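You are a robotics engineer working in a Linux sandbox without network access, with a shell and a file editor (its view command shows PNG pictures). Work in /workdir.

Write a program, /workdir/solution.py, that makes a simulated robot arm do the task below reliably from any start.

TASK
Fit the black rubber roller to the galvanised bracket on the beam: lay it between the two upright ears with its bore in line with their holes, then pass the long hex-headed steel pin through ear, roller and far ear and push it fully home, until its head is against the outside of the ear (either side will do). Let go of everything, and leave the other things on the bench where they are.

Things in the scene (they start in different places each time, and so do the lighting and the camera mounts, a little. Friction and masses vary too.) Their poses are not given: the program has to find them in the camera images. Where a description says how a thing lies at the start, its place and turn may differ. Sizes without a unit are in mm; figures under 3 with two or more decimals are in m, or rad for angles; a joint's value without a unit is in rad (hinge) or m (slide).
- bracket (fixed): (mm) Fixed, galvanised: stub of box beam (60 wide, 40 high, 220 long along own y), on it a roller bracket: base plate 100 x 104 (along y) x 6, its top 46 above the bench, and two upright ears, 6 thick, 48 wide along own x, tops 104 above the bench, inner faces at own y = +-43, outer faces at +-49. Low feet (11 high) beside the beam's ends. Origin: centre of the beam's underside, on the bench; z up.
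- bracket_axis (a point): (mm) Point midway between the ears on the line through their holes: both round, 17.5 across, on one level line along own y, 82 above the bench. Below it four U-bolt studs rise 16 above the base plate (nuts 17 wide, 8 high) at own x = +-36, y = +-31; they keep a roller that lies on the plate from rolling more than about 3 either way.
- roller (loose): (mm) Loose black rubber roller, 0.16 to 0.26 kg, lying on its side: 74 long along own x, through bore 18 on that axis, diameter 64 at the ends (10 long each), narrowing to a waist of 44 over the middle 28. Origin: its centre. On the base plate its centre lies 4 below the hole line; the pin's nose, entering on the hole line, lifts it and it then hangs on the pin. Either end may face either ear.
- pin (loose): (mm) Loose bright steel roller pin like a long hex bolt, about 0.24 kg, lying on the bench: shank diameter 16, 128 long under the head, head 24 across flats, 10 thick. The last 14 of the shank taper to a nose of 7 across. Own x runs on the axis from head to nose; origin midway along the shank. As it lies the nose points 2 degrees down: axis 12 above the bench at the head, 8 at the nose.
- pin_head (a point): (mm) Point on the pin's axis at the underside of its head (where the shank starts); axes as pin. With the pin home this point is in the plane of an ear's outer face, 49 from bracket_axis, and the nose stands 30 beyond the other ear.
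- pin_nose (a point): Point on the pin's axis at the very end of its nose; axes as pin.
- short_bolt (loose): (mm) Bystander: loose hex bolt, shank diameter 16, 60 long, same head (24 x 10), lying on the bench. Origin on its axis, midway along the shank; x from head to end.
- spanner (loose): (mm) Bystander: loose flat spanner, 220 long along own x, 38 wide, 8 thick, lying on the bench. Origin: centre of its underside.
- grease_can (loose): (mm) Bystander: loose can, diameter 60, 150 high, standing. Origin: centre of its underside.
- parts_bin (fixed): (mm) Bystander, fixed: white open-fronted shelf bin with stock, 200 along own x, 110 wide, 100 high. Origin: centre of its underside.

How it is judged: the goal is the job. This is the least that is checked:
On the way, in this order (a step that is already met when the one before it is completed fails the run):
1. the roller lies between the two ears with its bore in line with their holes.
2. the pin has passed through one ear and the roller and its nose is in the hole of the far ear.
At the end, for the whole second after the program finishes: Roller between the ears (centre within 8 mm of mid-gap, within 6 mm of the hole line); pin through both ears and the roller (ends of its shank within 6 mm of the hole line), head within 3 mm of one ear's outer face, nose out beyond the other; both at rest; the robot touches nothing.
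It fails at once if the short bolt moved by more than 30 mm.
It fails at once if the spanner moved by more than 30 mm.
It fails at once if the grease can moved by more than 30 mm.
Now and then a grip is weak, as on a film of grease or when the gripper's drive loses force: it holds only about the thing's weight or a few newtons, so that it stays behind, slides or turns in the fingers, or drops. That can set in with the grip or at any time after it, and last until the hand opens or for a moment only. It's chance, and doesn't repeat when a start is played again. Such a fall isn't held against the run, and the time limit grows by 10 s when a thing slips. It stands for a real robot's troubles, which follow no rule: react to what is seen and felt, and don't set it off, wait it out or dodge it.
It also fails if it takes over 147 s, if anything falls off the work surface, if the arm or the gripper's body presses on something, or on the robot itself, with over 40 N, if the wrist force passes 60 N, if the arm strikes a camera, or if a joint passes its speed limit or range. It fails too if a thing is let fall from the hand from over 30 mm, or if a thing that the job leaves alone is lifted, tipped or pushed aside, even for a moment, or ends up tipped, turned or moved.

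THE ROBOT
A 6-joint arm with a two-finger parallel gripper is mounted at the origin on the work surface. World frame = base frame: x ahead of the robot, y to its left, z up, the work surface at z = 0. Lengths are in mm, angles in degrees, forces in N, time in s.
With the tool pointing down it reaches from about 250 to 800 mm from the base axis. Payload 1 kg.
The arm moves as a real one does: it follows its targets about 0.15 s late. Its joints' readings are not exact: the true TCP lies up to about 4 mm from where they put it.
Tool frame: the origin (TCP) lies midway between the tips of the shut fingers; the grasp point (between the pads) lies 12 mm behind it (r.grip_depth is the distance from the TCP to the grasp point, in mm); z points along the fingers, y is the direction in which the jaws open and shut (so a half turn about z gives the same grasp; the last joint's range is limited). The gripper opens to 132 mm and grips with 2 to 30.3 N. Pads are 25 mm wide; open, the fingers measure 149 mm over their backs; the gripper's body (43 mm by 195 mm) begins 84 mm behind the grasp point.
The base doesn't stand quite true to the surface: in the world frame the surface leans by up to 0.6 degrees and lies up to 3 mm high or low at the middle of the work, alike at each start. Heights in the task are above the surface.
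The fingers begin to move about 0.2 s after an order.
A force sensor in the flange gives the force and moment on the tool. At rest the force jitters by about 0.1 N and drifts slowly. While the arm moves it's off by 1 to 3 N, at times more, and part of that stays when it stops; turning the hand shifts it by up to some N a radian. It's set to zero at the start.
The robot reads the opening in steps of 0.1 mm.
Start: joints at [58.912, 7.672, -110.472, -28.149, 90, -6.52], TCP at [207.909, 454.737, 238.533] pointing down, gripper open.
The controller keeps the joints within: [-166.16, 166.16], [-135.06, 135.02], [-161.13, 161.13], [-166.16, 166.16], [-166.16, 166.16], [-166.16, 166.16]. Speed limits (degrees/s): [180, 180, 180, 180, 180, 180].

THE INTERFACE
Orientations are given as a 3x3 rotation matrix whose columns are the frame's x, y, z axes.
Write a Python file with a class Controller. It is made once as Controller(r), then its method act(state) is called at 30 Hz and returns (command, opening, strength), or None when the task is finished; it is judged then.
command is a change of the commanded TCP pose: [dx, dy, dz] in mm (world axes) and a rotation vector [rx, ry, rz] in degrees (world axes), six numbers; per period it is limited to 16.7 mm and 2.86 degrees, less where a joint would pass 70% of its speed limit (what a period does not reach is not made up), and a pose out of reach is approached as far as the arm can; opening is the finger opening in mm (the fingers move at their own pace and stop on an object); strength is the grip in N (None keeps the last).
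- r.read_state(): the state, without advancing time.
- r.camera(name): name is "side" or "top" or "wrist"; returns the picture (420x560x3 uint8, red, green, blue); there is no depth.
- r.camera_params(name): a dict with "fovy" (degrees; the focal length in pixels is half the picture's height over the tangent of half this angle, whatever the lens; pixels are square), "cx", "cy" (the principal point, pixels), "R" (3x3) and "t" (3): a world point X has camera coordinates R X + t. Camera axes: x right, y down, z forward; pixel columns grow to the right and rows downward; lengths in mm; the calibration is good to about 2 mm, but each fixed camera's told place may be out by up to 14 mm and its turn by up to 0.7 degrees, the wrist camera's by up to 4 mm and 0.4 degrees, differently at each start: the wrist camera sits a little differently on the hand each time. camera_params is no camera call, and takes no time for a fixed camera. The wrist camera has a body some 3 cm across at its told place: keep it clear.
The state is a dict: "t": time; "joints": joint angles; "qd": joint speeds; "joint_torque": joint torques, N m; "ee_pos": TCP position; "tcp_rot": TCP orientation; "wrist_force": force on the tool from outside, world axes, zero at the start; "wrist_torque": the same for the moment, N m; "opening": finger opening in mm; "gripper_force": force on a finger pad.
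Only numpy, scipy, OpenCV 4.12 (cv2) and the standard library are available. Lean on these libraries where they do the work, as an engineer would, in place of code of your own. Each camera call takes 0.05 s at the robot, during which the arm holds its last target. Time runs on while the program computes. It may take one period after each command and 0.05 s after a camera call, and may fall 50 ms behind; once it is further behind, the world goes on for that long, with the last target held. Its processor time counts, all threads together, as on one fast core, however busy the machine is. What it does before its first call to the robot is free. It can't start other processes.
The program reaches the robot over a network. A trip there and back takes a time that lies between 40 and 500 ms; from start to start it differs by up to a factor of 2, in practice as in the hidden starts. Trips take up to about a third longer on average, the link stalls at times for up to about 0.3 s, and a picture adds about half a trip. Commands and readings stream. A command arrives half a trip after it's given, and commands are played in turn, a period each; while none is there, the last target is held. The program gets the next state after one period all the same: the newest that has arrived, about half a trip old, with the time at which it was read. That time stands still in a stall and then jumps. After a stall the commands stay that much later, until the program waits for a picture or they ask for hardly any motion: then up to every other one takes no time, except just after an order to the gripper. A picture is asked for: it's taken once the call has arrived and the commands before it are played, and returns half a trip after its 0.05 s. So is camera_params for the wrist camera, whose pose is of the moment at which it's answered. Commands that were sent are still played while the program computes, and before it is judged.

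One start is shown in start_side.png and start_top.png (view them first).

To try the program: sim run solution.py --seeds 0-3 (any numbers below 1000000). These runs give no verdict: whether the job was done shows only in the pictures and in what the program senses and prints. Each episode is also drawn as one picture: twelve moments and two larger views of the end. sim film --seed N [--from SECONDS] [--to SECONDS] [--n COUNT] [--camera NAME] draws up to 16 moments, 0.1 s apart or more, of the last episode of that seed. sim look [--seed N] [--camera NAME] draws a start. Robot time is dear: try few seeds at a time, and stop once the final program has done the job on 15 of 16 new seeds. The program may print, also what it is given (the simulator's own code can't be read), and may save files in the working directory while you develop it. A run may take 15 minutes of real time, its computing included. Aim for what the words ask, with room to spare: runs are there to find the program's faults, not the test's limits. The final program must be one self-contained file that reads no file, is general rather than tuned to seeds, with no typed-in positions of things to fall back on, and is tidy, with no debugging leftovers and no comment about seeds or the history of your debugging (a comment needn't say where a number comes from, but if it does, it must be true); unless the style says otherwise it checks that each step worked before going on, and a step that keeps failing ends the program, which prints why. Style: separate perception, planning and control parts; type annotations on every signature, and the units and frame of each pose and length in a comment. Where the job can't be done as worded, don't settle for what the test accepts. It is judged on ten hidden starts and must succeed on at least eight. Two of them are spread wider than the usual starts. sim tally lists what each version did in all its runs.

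View /workdir/start_side.png

View /workdir/start_top.png

```bash
cd /workdir; ls -la; sim --help; nproc; python3 -c "import sys,scipy,cv2,numpy;print(sys.version,scipy.__version__,cv2.__version__,numpy.__version__)"; pip list 2>/dev/null
```

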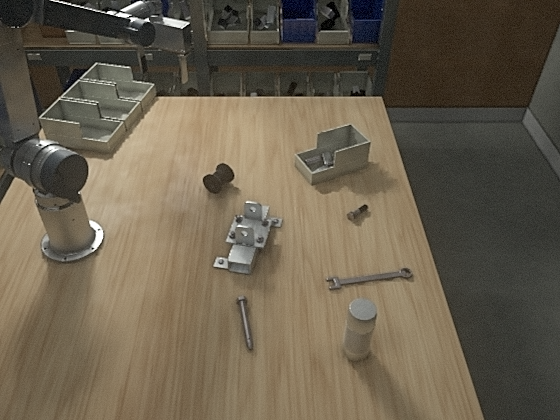

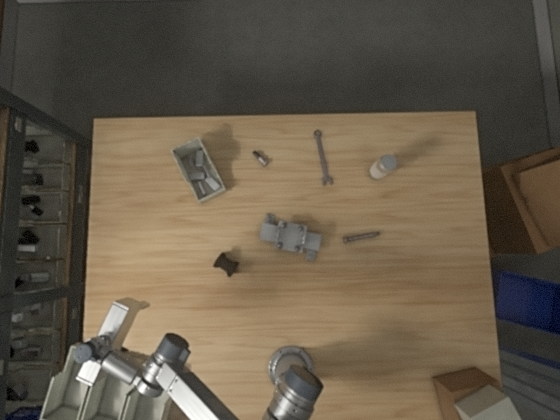

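```text
total 684
drwxr-xr-x  3 agent agent   4096 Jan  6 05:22 .
drwxr-xr-x 23 root  root    4096 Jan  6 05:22 ..
drwxr-xr-x  2 agent agent   4096 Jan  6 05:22 pics
-rw-r--r--  1 agent agent 365157 Jan  1  1970 start_side.png
-rw-r--r--  1 agent agent 317619 Jan  1  1970 start_top.png
usage: sim [-h] {run,look,film,tally} ...

positional arguments:
  {run,look,film,tally}

options:
  -h, --help            show this help message and exit
4
3.13.15 (main, Aug  5 2026, 12:25:43) [GCC 15.3.0] 1.16.1 4.12.0 2.3.5
```

```bash
cd /workdir; sim run --help; sim look --help; sim film --help; sim tally; ls pics; for s in 0 1 2 3 4 5; do sim look --seed $s --camera top; done; sim look --seed 0 --camera wrist
```

```text
usage: sim run [-h] [--seeds SEEDS] [--film] program

positional arguments:
  program

options:
  -h, --help     show this help message and exit
  --seeds SEEDS
  --film
usage: sim look [-h] [--seed SEED] [--camera CAMERA]

options:
  -h, --help       show this help message and exit
  --seed SEED
  --camera CAMERA
usage: sim film [-h] [--seed SEED] [--from START] [--to STOP] [--n N]
                [--camera CAMERA]

options:
  -h, --help       show this help message and exit
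  --seed SEED
  --from START
  --to STOP
  --n N
  --camera CAMERA
no runs yet
picture: /workdir/pics/look_1.png
picture: /workdir/pics/look_2.png
picture: /workdir/pics/look_3.png
picture: /workdir/pics/look_4.png
picture: /workdir/pics/look_5.png
picture: /workdir/pics/look_6.png
picture: /workdir/pics/look_7.png
```

```bash
cd /workdir; for s in 6 7 8 9 10 11; do sim look --seed $s --camera top; done; python3 -c "
import cv2,numpy as np
ims=[cv2.imread(f'pics/look_{i}.png') for i in [1,2,3,4,5,6,8,9,10,11,12,13]]
print(ims[0].shape)
cv2.imwrite('/tmp/m.png',np.vstack([np.hstack(ims[i:i+3]) for i in (0,3,6,9)]))"
```

View /tmp/m.png

View /workdir/pics/look_7.png

```text
picture: /workdir/pics/look_8.png
picture: /workdir/pics/look_9.png
picture: /workdir/pics/look_10.png
picture: /workdir/pics/look_11.png
picture: /workdir/pics/look_12.png
picture: /workdir/pics/look_13.png
(420, 560, 3)
```

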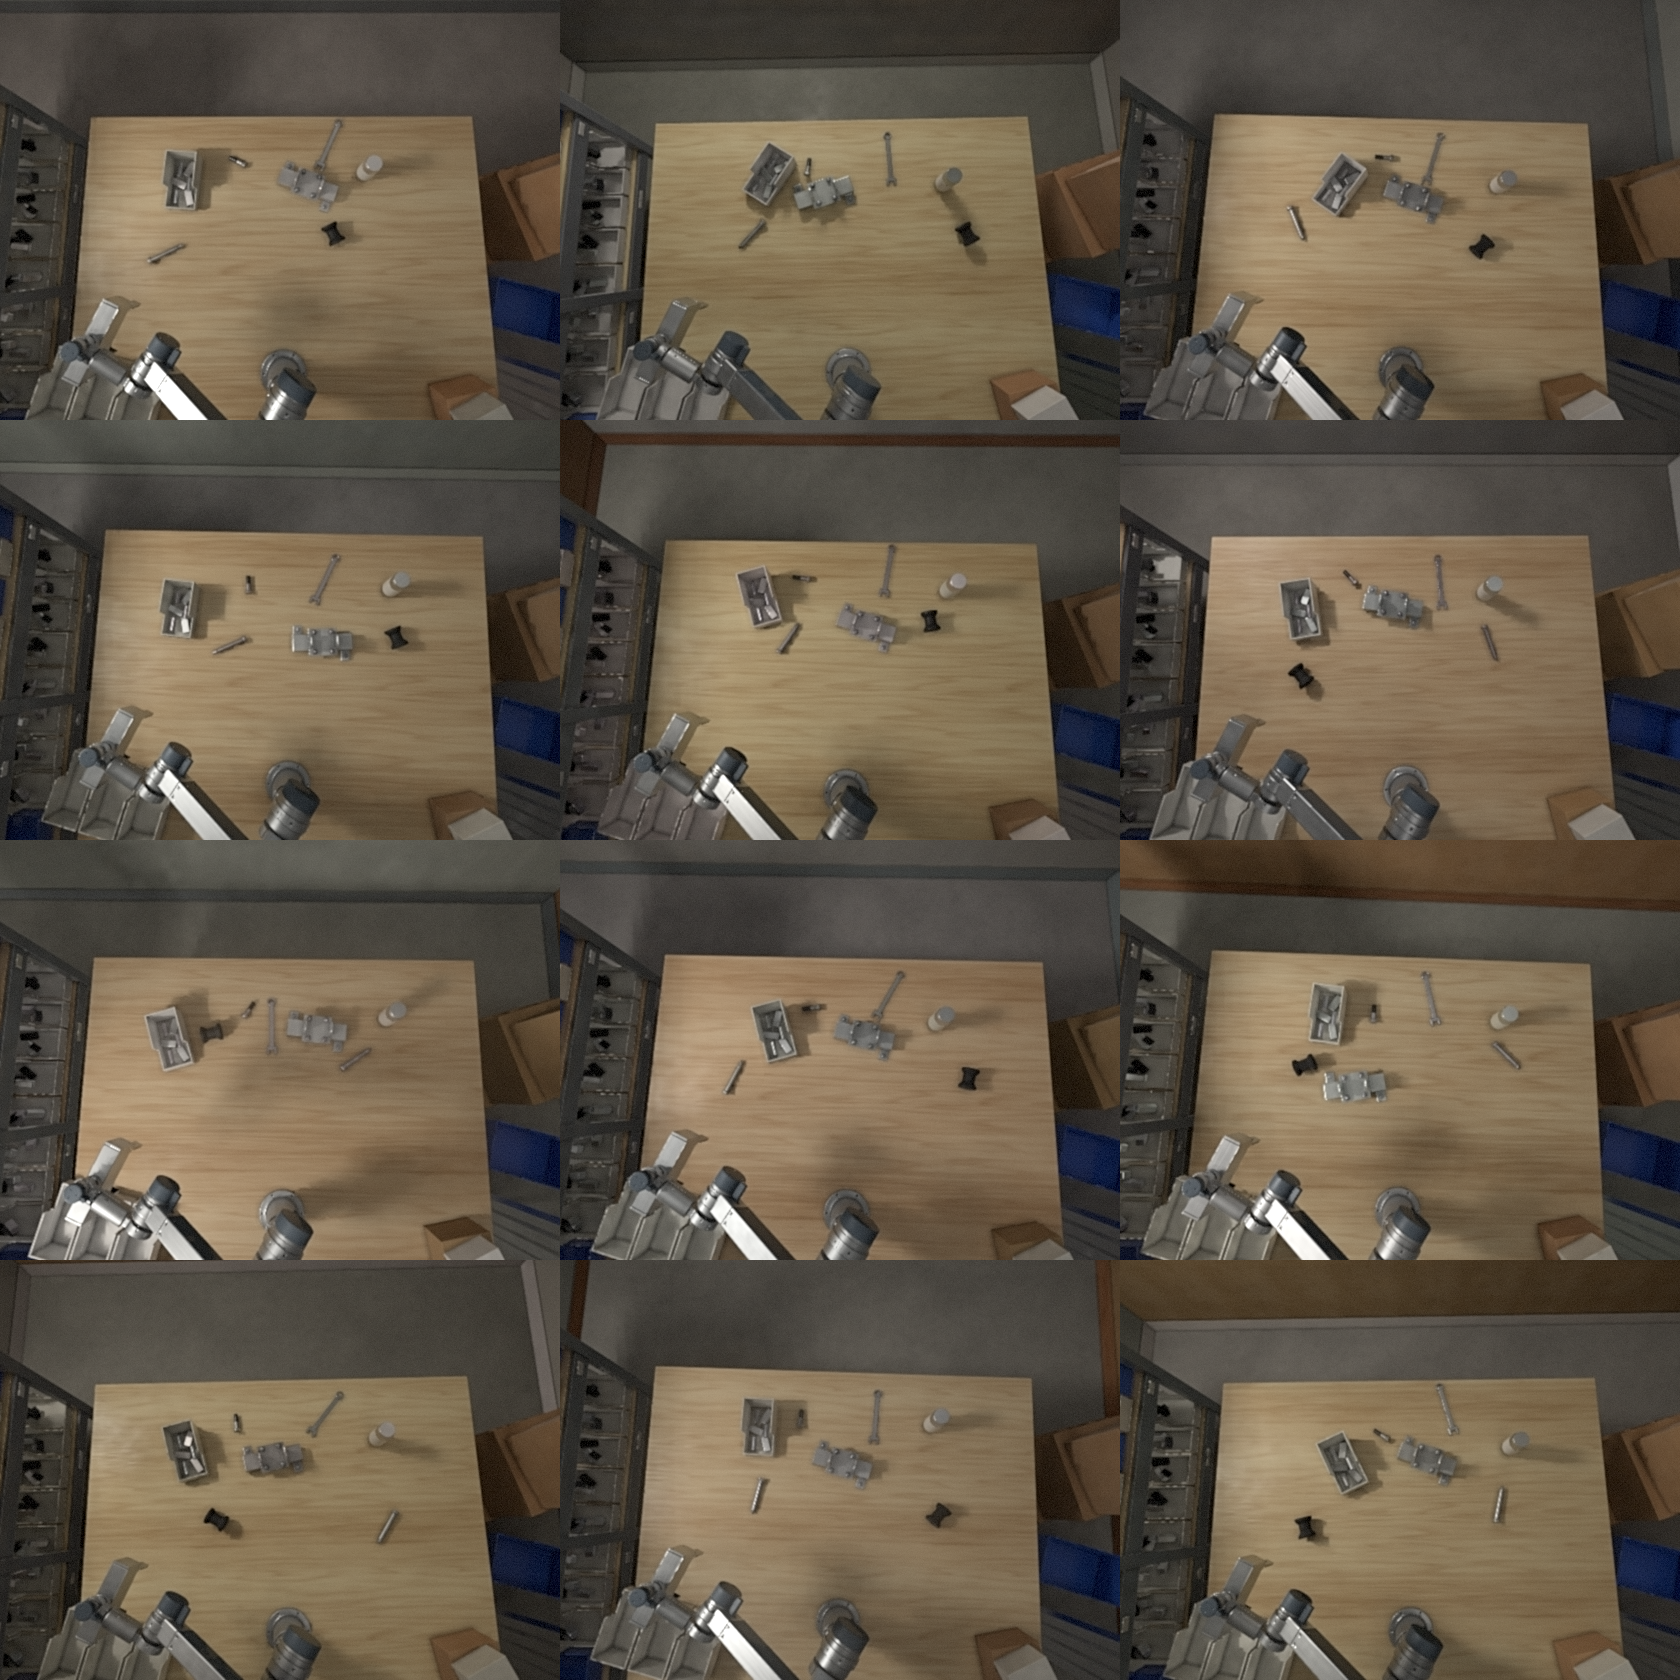

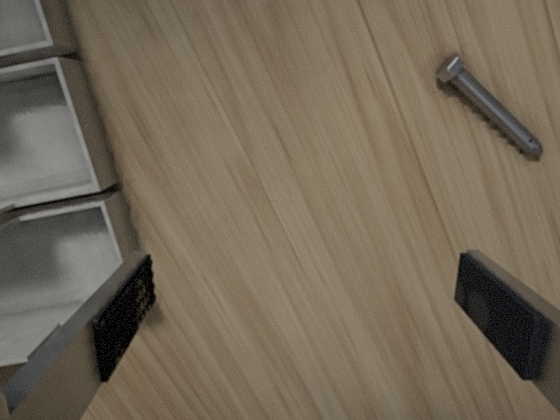

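```bash
cd /workdir; mkdir -p dev data; cat > dev/probe.py <<'E'
import numpy as np, cv2, pickle, time
from scipy.spatial.transform import Rotation as Rot
np.set_printoptions(precision=3,suppress=True,linewidth=160)
class Controller:
    def __init__(s,r):
        s.r=r; s.log=[]; s.shots=[]; s.g=s.run()
    def shot(s,n):
        t0=s.r.read_state()['t']
        im=s.r.camera(n); p=s.r.camera_params(n); st=s.r.read_state()
        s.shots.append((n,im,p,st)); print(n,t0,st['t'])
        return p,st
    def move(s,p,R,op=132,v=250,w=60):
        d=p-s.p; rv=Rot.from_matrix(R@s.R.T).as_rotvec(degrees=True)
        n=int(30*1.5*max(np.linalg.norm(d)/v,np.linalg.norm(rv)/w,0.3))
        u=np.linspace(0,1,n+1); u=np.diff(3*u*u-2*u**3)
        for k in u: yield (np.r_[d*k,rv*k],op,None)
        s.p=p;s.R=R
        for k in range(20): yield (np.zeros(6),op,None)
    def run(s):
        st=s.r.read_state(); print(st, s.r.grip_depth)
        s.p=np.array(st['ee_pos']); s.R=np.array(st['tcp_rot'])
        for n in ('top','side','wrist'):
            p,st=s.shot(n); print(p, -np.array(p['R']).T@np.array(p['t']))
        Rc=np.array(p['R']); c=-Rc.T@np.array(p['t'])
        print('cam in tool', s.R.T@(c-s.p), s.R.T@Rc.T)
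        def down(a):
            a=np.radians(a); return np.array([[np.cos(a),np.sin(a),0],[np.sin(a),-np.cos(a),0],[0,0,-1]])
        a0=np.degrees(np.arctan2(s.R[1,0],s.R[0,0])); print('yaw',a0)
        b=0 if abs(a0)<90 else 180
        for P,a in [((400,300,240),b+40),((560,-60,260),b),((560,-60,170),b),((560,-60,170),b+60),((560,-60,170),b-60),((450,-150,170),b)]:
            yield from s.move(np.array(P,float),down(a))
            p,st=s.shot('wrist'); print(st['joints'],st['ee_pos'],st['wrist_force'])
            Rc=np.array(p['R']); c=-Rc.T@np.array(p['t']); print(s.R.T@(c-s.p))
            s.shot('top');s.shot('side')
        for k in range(60): yield (np.zeros(6),0,None)
        s.shot('wrist')
        pickle.dump((s.log,s.shots),open('data/probe.pkl','wb'))
    def act(s,st):
        c=next(s.g,None); s.log.append((st,c)); return c
E
sim run dev/probe.py --seeds 0
```

```text
seed 0: ran (34.57 s)
  peaks (forces smoothed over 0.04 s; joint_speed as a share of its limit): {'wrist_N': 1.2, 'joint_speed': 0.4}
  printed:
    {'t': 0.0, 'joints': array([  58.911,    7.704, -110.541,  -28.11 ,   90.   ,   -6.523]), 'qd': array([ 0.05 , -0.035, -0.112, -0.021, -0.052,  0.012]), 'joint_torque': array([  0.009, -12.173,   9.626,  -1.95 ,  -0.005,   0.002]), 'ee_pos': array([207.606, 454.218, 237.607]), 'tcp_rot': array([[ 0.416,  0.909, -0.001],
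           [ 0.909, -0.416, -0.002],
           [-0.002, -0.   , -1.   ]]), 'wrist_force': array([0., 0., 0.]), 'wrist_torque': array([-0., -0.,  0.]), 'gripper_force': 0.0, 'opening': 131.79} 11.5
    top 0.0 0.4083
    {'fovy': 65.944641904334, 'cx': 278.2608610325481, 'cy': 211.23948140585887, 'R': array([[-0.013, -1.   ,  0.01 ],
           [-0.99 ,  0.011, -0.14 ],
           [ 0.14 , -0.012, -0.99 ]]), 't': array([  23.334,  574.067, 1139.84 ])} [ 408.899   29.849 1208.819]
    side 0.4083 1.0583
    {'fovy': 43.33248728657651, 'cx': 281.0811004365877, 'cy': 211.21370137593684, 'R': array([[ 0.999, -0.033, -0.001],
           [-0.023, -0.671, -0.742],
           [ 0.024,  0.741, -0.671]]), 't': array([-559.624,   81.898, 1409.727])} [  526.741 -1008.577  1006.246]
    wrist 1.0583 2.0333
    {'fovy': 57.00015335847327, 'cx': 279.179023342644, 'cy': 202.1799051760689, 'R': array([[ 0.909, -0.416,  0.   ],
           [-0.4  , -0.874,  0.276],
           [-0.115, -0.251, -0.961]]), 't': array([  9.931, 443.029, 537.137])} [229.868 526.341 393.719]
    cam in tool [  74.484   -9.781 -156.284] [[-0.    -0.962 -0.274]
     [ 1.    -0.     0.   ]
     [-0.    -0.274  0.962]]
    yaw 65.43334402508697
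    wrist 4.175 5.2667
    [  30.378    7.517 -110.256  -27.912   89.999   -9.615] [400.335 300.458 240.917] [ 3.41  -1.3   -0.183]
    [  74.67    -9.966 -157.405]
    top 5.2667 6.0
    side 6.0 6.625
    wrist 9.675 10.6083
    [-11.857  15.468 -96.576 -22.183  90.015 -11.846] [560.279 -59.571 260.932] [ 7.279 -7.109 -0.045]
    [  74.4    -10.226 -157.406]
    top 10.6083 11.2917
    side 11.2917 11.9333
    wrist 13.1167 14.0917
    [ -11.857   22.585 -104.446  -37.192   90.016  -11.833] [560.345 -59.59  171.118] [ 6.974 -7.037  0.337]
    [  74.391  -10.212 -157.662]
    top 14.0917 14.7
    side 14.7 15.275
    wrist 17.525 18.525
    [ -11.902   22.615 -104.447  -37.058   90.127  -71.889] [559.841 -59.506 170.456] [ 0.671 -0.396 -0.151]
    [  74.516  -10.021 -156.914]
    top 18.525 19.1167
    side 19.1167 19.75
    wrist 23.3917 24.4833
    [ -11.8     22.616 -104.387  -37.053   89.89    48.203] [560.174 -59.461 170.876] [  5.125 -16.521  -0.412]
    [  73.776  -10.303 -157.328]
    top 24.4833 25.0833
    side 25.0833 25.7583
    wrist 27.8667 28.9083
    [ -25.255   10.743 -121.125  -42.      90.044  -25.254] [ 450.3   -149.48   170.914] [ 7.932 -6.614 -0.131]
    [  74.422  -10.325 -157.419]
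    top 28.9083 29.4583
    side 29.4583 30.05
    wrist 32.0417 33.05
seed 0 drawn, picture: /workdir/pics/film_1_0.png
1 run
```

```bash
cd /workdir; python3 -c "
import cv2,numpy as np,pickle
log,sh=pickle.load(open('data/probe.pkl','rb'))
ims=[s[1][...,::-1] for s in sh if s[0]=='wrist']
cv2.imwrite('/tmp/m.png',np.vstack([np.hstack(ims[i:i+3]) for i in (1,4)]+[np.hstack([ims[7],sh[-2][1][...,::-1],sh[-3][1][...,::-1]])]))
np.set_printoptions(precision=2,suppress=True,linewidth=160)
for st,c in log[:170:3]: print(round(st['t'],3),st['ee_pos'],st['wrist_force'],st['wrist_torque'],c[0][:3])
for st,c in log[-62::3]: print(st['t'],st['opening'],st['gripper_force'])
"
```

View /tmp/m.png

View /workdir/pics/film_1_0.png

```text
0.0 [207.61 454.22 237.61] [0. 0. 0.] [-0. -0.  0.] [ 0.29 -0.24  0.  ]
2.142 [207.6  454.21 237.58] [0.21 0.1  0.08] [ 0. -0. -0.] [ 1.92 -1.54  0.02]
2.208 [207.59 454.22 237.6 ] [-0.17  0.11  0.02] [ 0. -0. -0.] [ 3.3  -2.65  0.04]
2.308 [207.59 454.21 237.58] [ 0.03  0.05 -0.11] [-0. -0.  0.] [ 4.44 -3.56  0.06]
2.392 [207.61 454.21 237.59] [ 0.18  0.01 -0.27] [ 0. -0.  0.] [ 5.33 -4.28  0.07]
2.525 [207.6  454.21 237.59] [-0.15  0.01 -0.01] [ 0.    0.01 -0.  ] [ 5.99 -4.8   0.07]
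2.583 [208.41 453.84 237.59] [-0.37  0.4   0.04] [0.03 0.03 0.  ] [ 6.39 -5.12  0.08]
2.683 [213.86 450.28 237.84] [-0.87  0.72 -0.74] [0.03 0.04 0.  ] [ 6.55 -5.25  0.08]
2.85 [231.08 436.23 238.34] [ 0.05 -0.54  0.39] [ 0.02  0.01 -0.01] [ 6.47 -5.19  0.08]
2.883 [235.63 432.58 238.48] [ 0.17 -0.5   0.08] [ 0.03 -0.   -0.  ] [ 6.15 -4.93  0.08]
2.983 [251.03 420.36 238.8 ] [ 0.2  -0.6   0.24] [0.01 0.   0.  ] [ 5.58 -4.47  0.07]
3.083 [268.45 406.46 239.03] [1.51 1.61 0.63] [ 0.   -0.02 -0.  ] [ 4.77 -3.82  0.06]
3.225 [294.29 385.78 239.41] [ 1.15 -1.45  0.54] [-0.   -0.04 -0.01] [ 3.71 -2.97  0.05]
3.342 [312.42 371.1  239.59] [ 2.19 -1.44 -0.63] [-0.03 -0.08 -0.02] [ 2.41 -1.93  0.03]
3.45 [324.68 360.41 239.58] [1.06 0.04 1.  ] [ 0.02 -0.04 -0.  ] [ 0.86 -0.69  0.01]
3.542 [338.7  347.64 239.83] [ 2.75 -0.92 -1.9 ] [-0.02 -0.07 -0.01] [0. 0. 0.]
3.583 [345.77 341.78 240.29] [ 2.42 -0.91 -0.24] [-0.02 -0.09 -0.01] [0. 0. 0.]
3.725 [369.01 323.76 241.45] [ 2.01 -1.28 -0.07] [-0.04 -0.11 -0.02] [0. 0. 0.]
3.842 [383.93 311.72 241.57] [ 3.83 -1.18  0.3 ] [-0.05 -0.11 -0.02] [0. 0. 0.]
3.942 [393.22 304.77 241.52] [ 3.07 -0.89 -0.97] [-0.05 -0.13 -0.03] [0. 0. 0.]
4.017 [397.48 301.89 241.39] [ 3.31 -0.64  0.23] [-0.04 -0.14 -0.03] [0. 0. 0.]
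4.142 [399.56 300.63 241.02] [ 3.39 -1.53 -0.27] [-0.03 -0.12 -0.02] [0. 0. 0.]
6.7 [400.33 300.46 240.92] [ 3.32 -1.23 -0.25] [-0.04 -0.12 -0.02] [ 0.46 -1.03  0.06]
6.8 [400.33 300.47 240.91] [ 3.33 -1.19 -0.06] [-0.04 -0.11 -0.02] [ 0.97 -2.17  0.12]
6.917 [400.35 300.47 240.94] [ 3.24 -1.33 -0.31] [-0.04 -0.11 -0.02] [ 1.42 -3.21  0.18]
6.975 [400.34 300.46 240.93] [ 3.33 -1.17 -0.27] [-0.03 -0.11 -0.02] [ 1.84 -4.13  0.23]
7.075 [400.34 300.46 240.92] [ 3.36 -1.23 -0.27] [-0.05 -0.12 -0.02] [ 2.2  -4.94  0.27]
7.192 [400.6  300.12 240.93] [ 3.39 -0.91  0.04] [-0.03 -0.11 -0.03] [ 2.51 -5.65  0.31]
7.283 [402.09 298.11 240.94] [ 3.76 -1.02 -0.35] [-0.02 -0.12 -0.03] [ 2.78 -6.25  0.35]
7.4 [406.17 291.83 241.08] [ 3.62 -0.78  0.69] [-0.02 -0.12 -0.02] [ 2.99 -6.74  0.37]
7.5 [410.02 282.28 241.59] [ 3.78 -0.68  0.28] [-0.01 -0.13 -0.04] [ 3.16 -7.12  0.4 ]
7.542 [411.82 277.35 241.84] [ 4.11 -0.35 -0.57] [-0.03 -0.13 -0.03] [ 3.28 -7.39  0.41]
7.717 [422.31 252.51 243.61] [ 4.14 -0.95 -0.58] [-0.05 -0.14 -0.03] [ 3.36 -7.55  0.42]
7.808 [429.24 237.07 244.55] [ 5.2  -1.16 -0.6 ] [-0.06 -0.15 -0.03] [ 3.38 -7.61  0.42]
7.908 [437.48 218.47 245.6 ] [ 4.57 -0.28  0.93] [-0.06 -0.17 -0.04] [ 3.36 -7.55  0.42]
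7.992 [444.75 201.81 246.38] [ 3.42 -3.13 -0.32] [-0.08 -0.17 -0.04] [ 3.28 -7.39  0.41]
8.117 [454.87 174.91 245.98] [ 4.57 -2.4   0.28] [-0.09 -0.18 -0.04] [ 3.16 -7.12  0.4 ]
8.208 [462.91 154.53 247.31] [ 3.61 -2.05  0.43] [-0.1  -0.17 -0.05] [ 2.99 -6.74  0.37]
8.308 [473.18 132.15 250.64] [ 5.47 -3.96 -0.04] [-0.11 -0.18 -0.05] [ 2.78 -6.25  0.35]
8.392 [481.28 113.98 252.01] [ 5.92 -3.95  1.01] [-0.11 -0.2  -0.05] [ 2.51 -5.65  0.31]
8.5 [491.6   90.46 253.17] [ 6.19 -3.63 -0.18] [-0.12 -0.21 -0.06] [ 2.2  -4.94  0.27]
8.608 [502.15  66.7  254.52] [ 6.35 -5.87 -1.54] [-0.16 -0.22 -0.06] [ 1.84 -4.13  0.23]
8.708 [510.43  48.05 255.6 ] [ 6.79 -6.01  1.03] [-0.16 -0.23 -0.06] [ 1.42 -3.21  0.18]
8.758 [513.7   40.29 255.92] [ 8.34 -4.15 -0.19] [-0.15 -0.23 -0.07] [ 0.97 -2.17  0.12]
8.858 [521.41  22.96 256.93] [ 6.02 -5.18 -1.47] [-0.17 -0.24 -0.07] [ 0.46 -1.03  0.06]
9.008 [533.47  -3.97 258.57] [ 7.03 -6.01  0.86] [-0.2  -0.23 -0.07] [0. 0. 0.]
9.108 [540.95 -19.92 259.45] [ 6.31 -6.52 -0.22] [-0.22 -0.25 -0.08] [0. 0. 0.]
9.2 [547.24 -32.5  259.98] [ 7.47 -7.33 -0.46] [-0.22 -0.25 -0.08] [0. 0. 0.]
9.308 [553.06 -44.45 260.25] [ 7.21 -7.36 -0.62] [-0.23 -0.25 -0.09] [0. 0. 0.]
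9.408 [556.86 -52.46 260.5 ] [ 6.75 -6.96  0.69] [-0.24 -0.25 -0.09] [0. 0. 0.]
9.45 [557.99 -54.86 260.6 ] [ 7.29 -6.81  0.27] [-0.24 -0.25 -0.08] [0. 0. 0.]
9.608 [559.92 -58.88 260.82] [ 7.56 -7.08  0.17] [-0.23 -0.25 -0.08] [0. 0. 0.]
11.967 [560.29 -59.55 260.92] [ 7.28 -6.87  0.05] [-0.23 -0.25 -0.08] [ 0.    0.   -2.86]
12.05 [560.29 -59.57 260.92] [ 7.19 -7.01  0.03] [-0.23 -0.25 -0.08] [ 0.    0.   -6.81]
12.142 [560.3  -59.57 260.92] [ 7.36 -6.99 -0.04] [-0.24 -0.26 -0.09] [ 0.    0.   -8.39]
12.242 [560.28 -59.56 260.92] [ 7.39 -6.99 -0.07] [-0.24 -0.26 -0.09] [ 0.   0.  -7.6]
12.367 [560.3  -59.57 260.93] [ 7.52 -7.04  0.07] [-0.23 -0.26 -0.08] [ 0.    0.   -4.44]
27.8167 131.79 0.0
30.0833 131.79 0.0
30.15 131.79 0.0
30.15 131.79 0.0
30.4083 131.79 0.0
30.4917 131.79 0.0
30.6 131.79 0.0
30.7083 131.79 0.0
30.8083 121.99199999999999 0.0
30.8833 105.57 0.0
30.9583 87.768 0.0
31.0583 63.617999999999995 0.0
31.1583 39.467999999999996 0.0
31.25 17.249999999999996 0.0
31.35 2.346 0.0
31.5 0.414 0.0
31.6 0.414 0.0
31.6667 0.414 0.0
31.7667 0.414 0.0
31.8167 0.414 0.0
31.975 0.414 0.0
```

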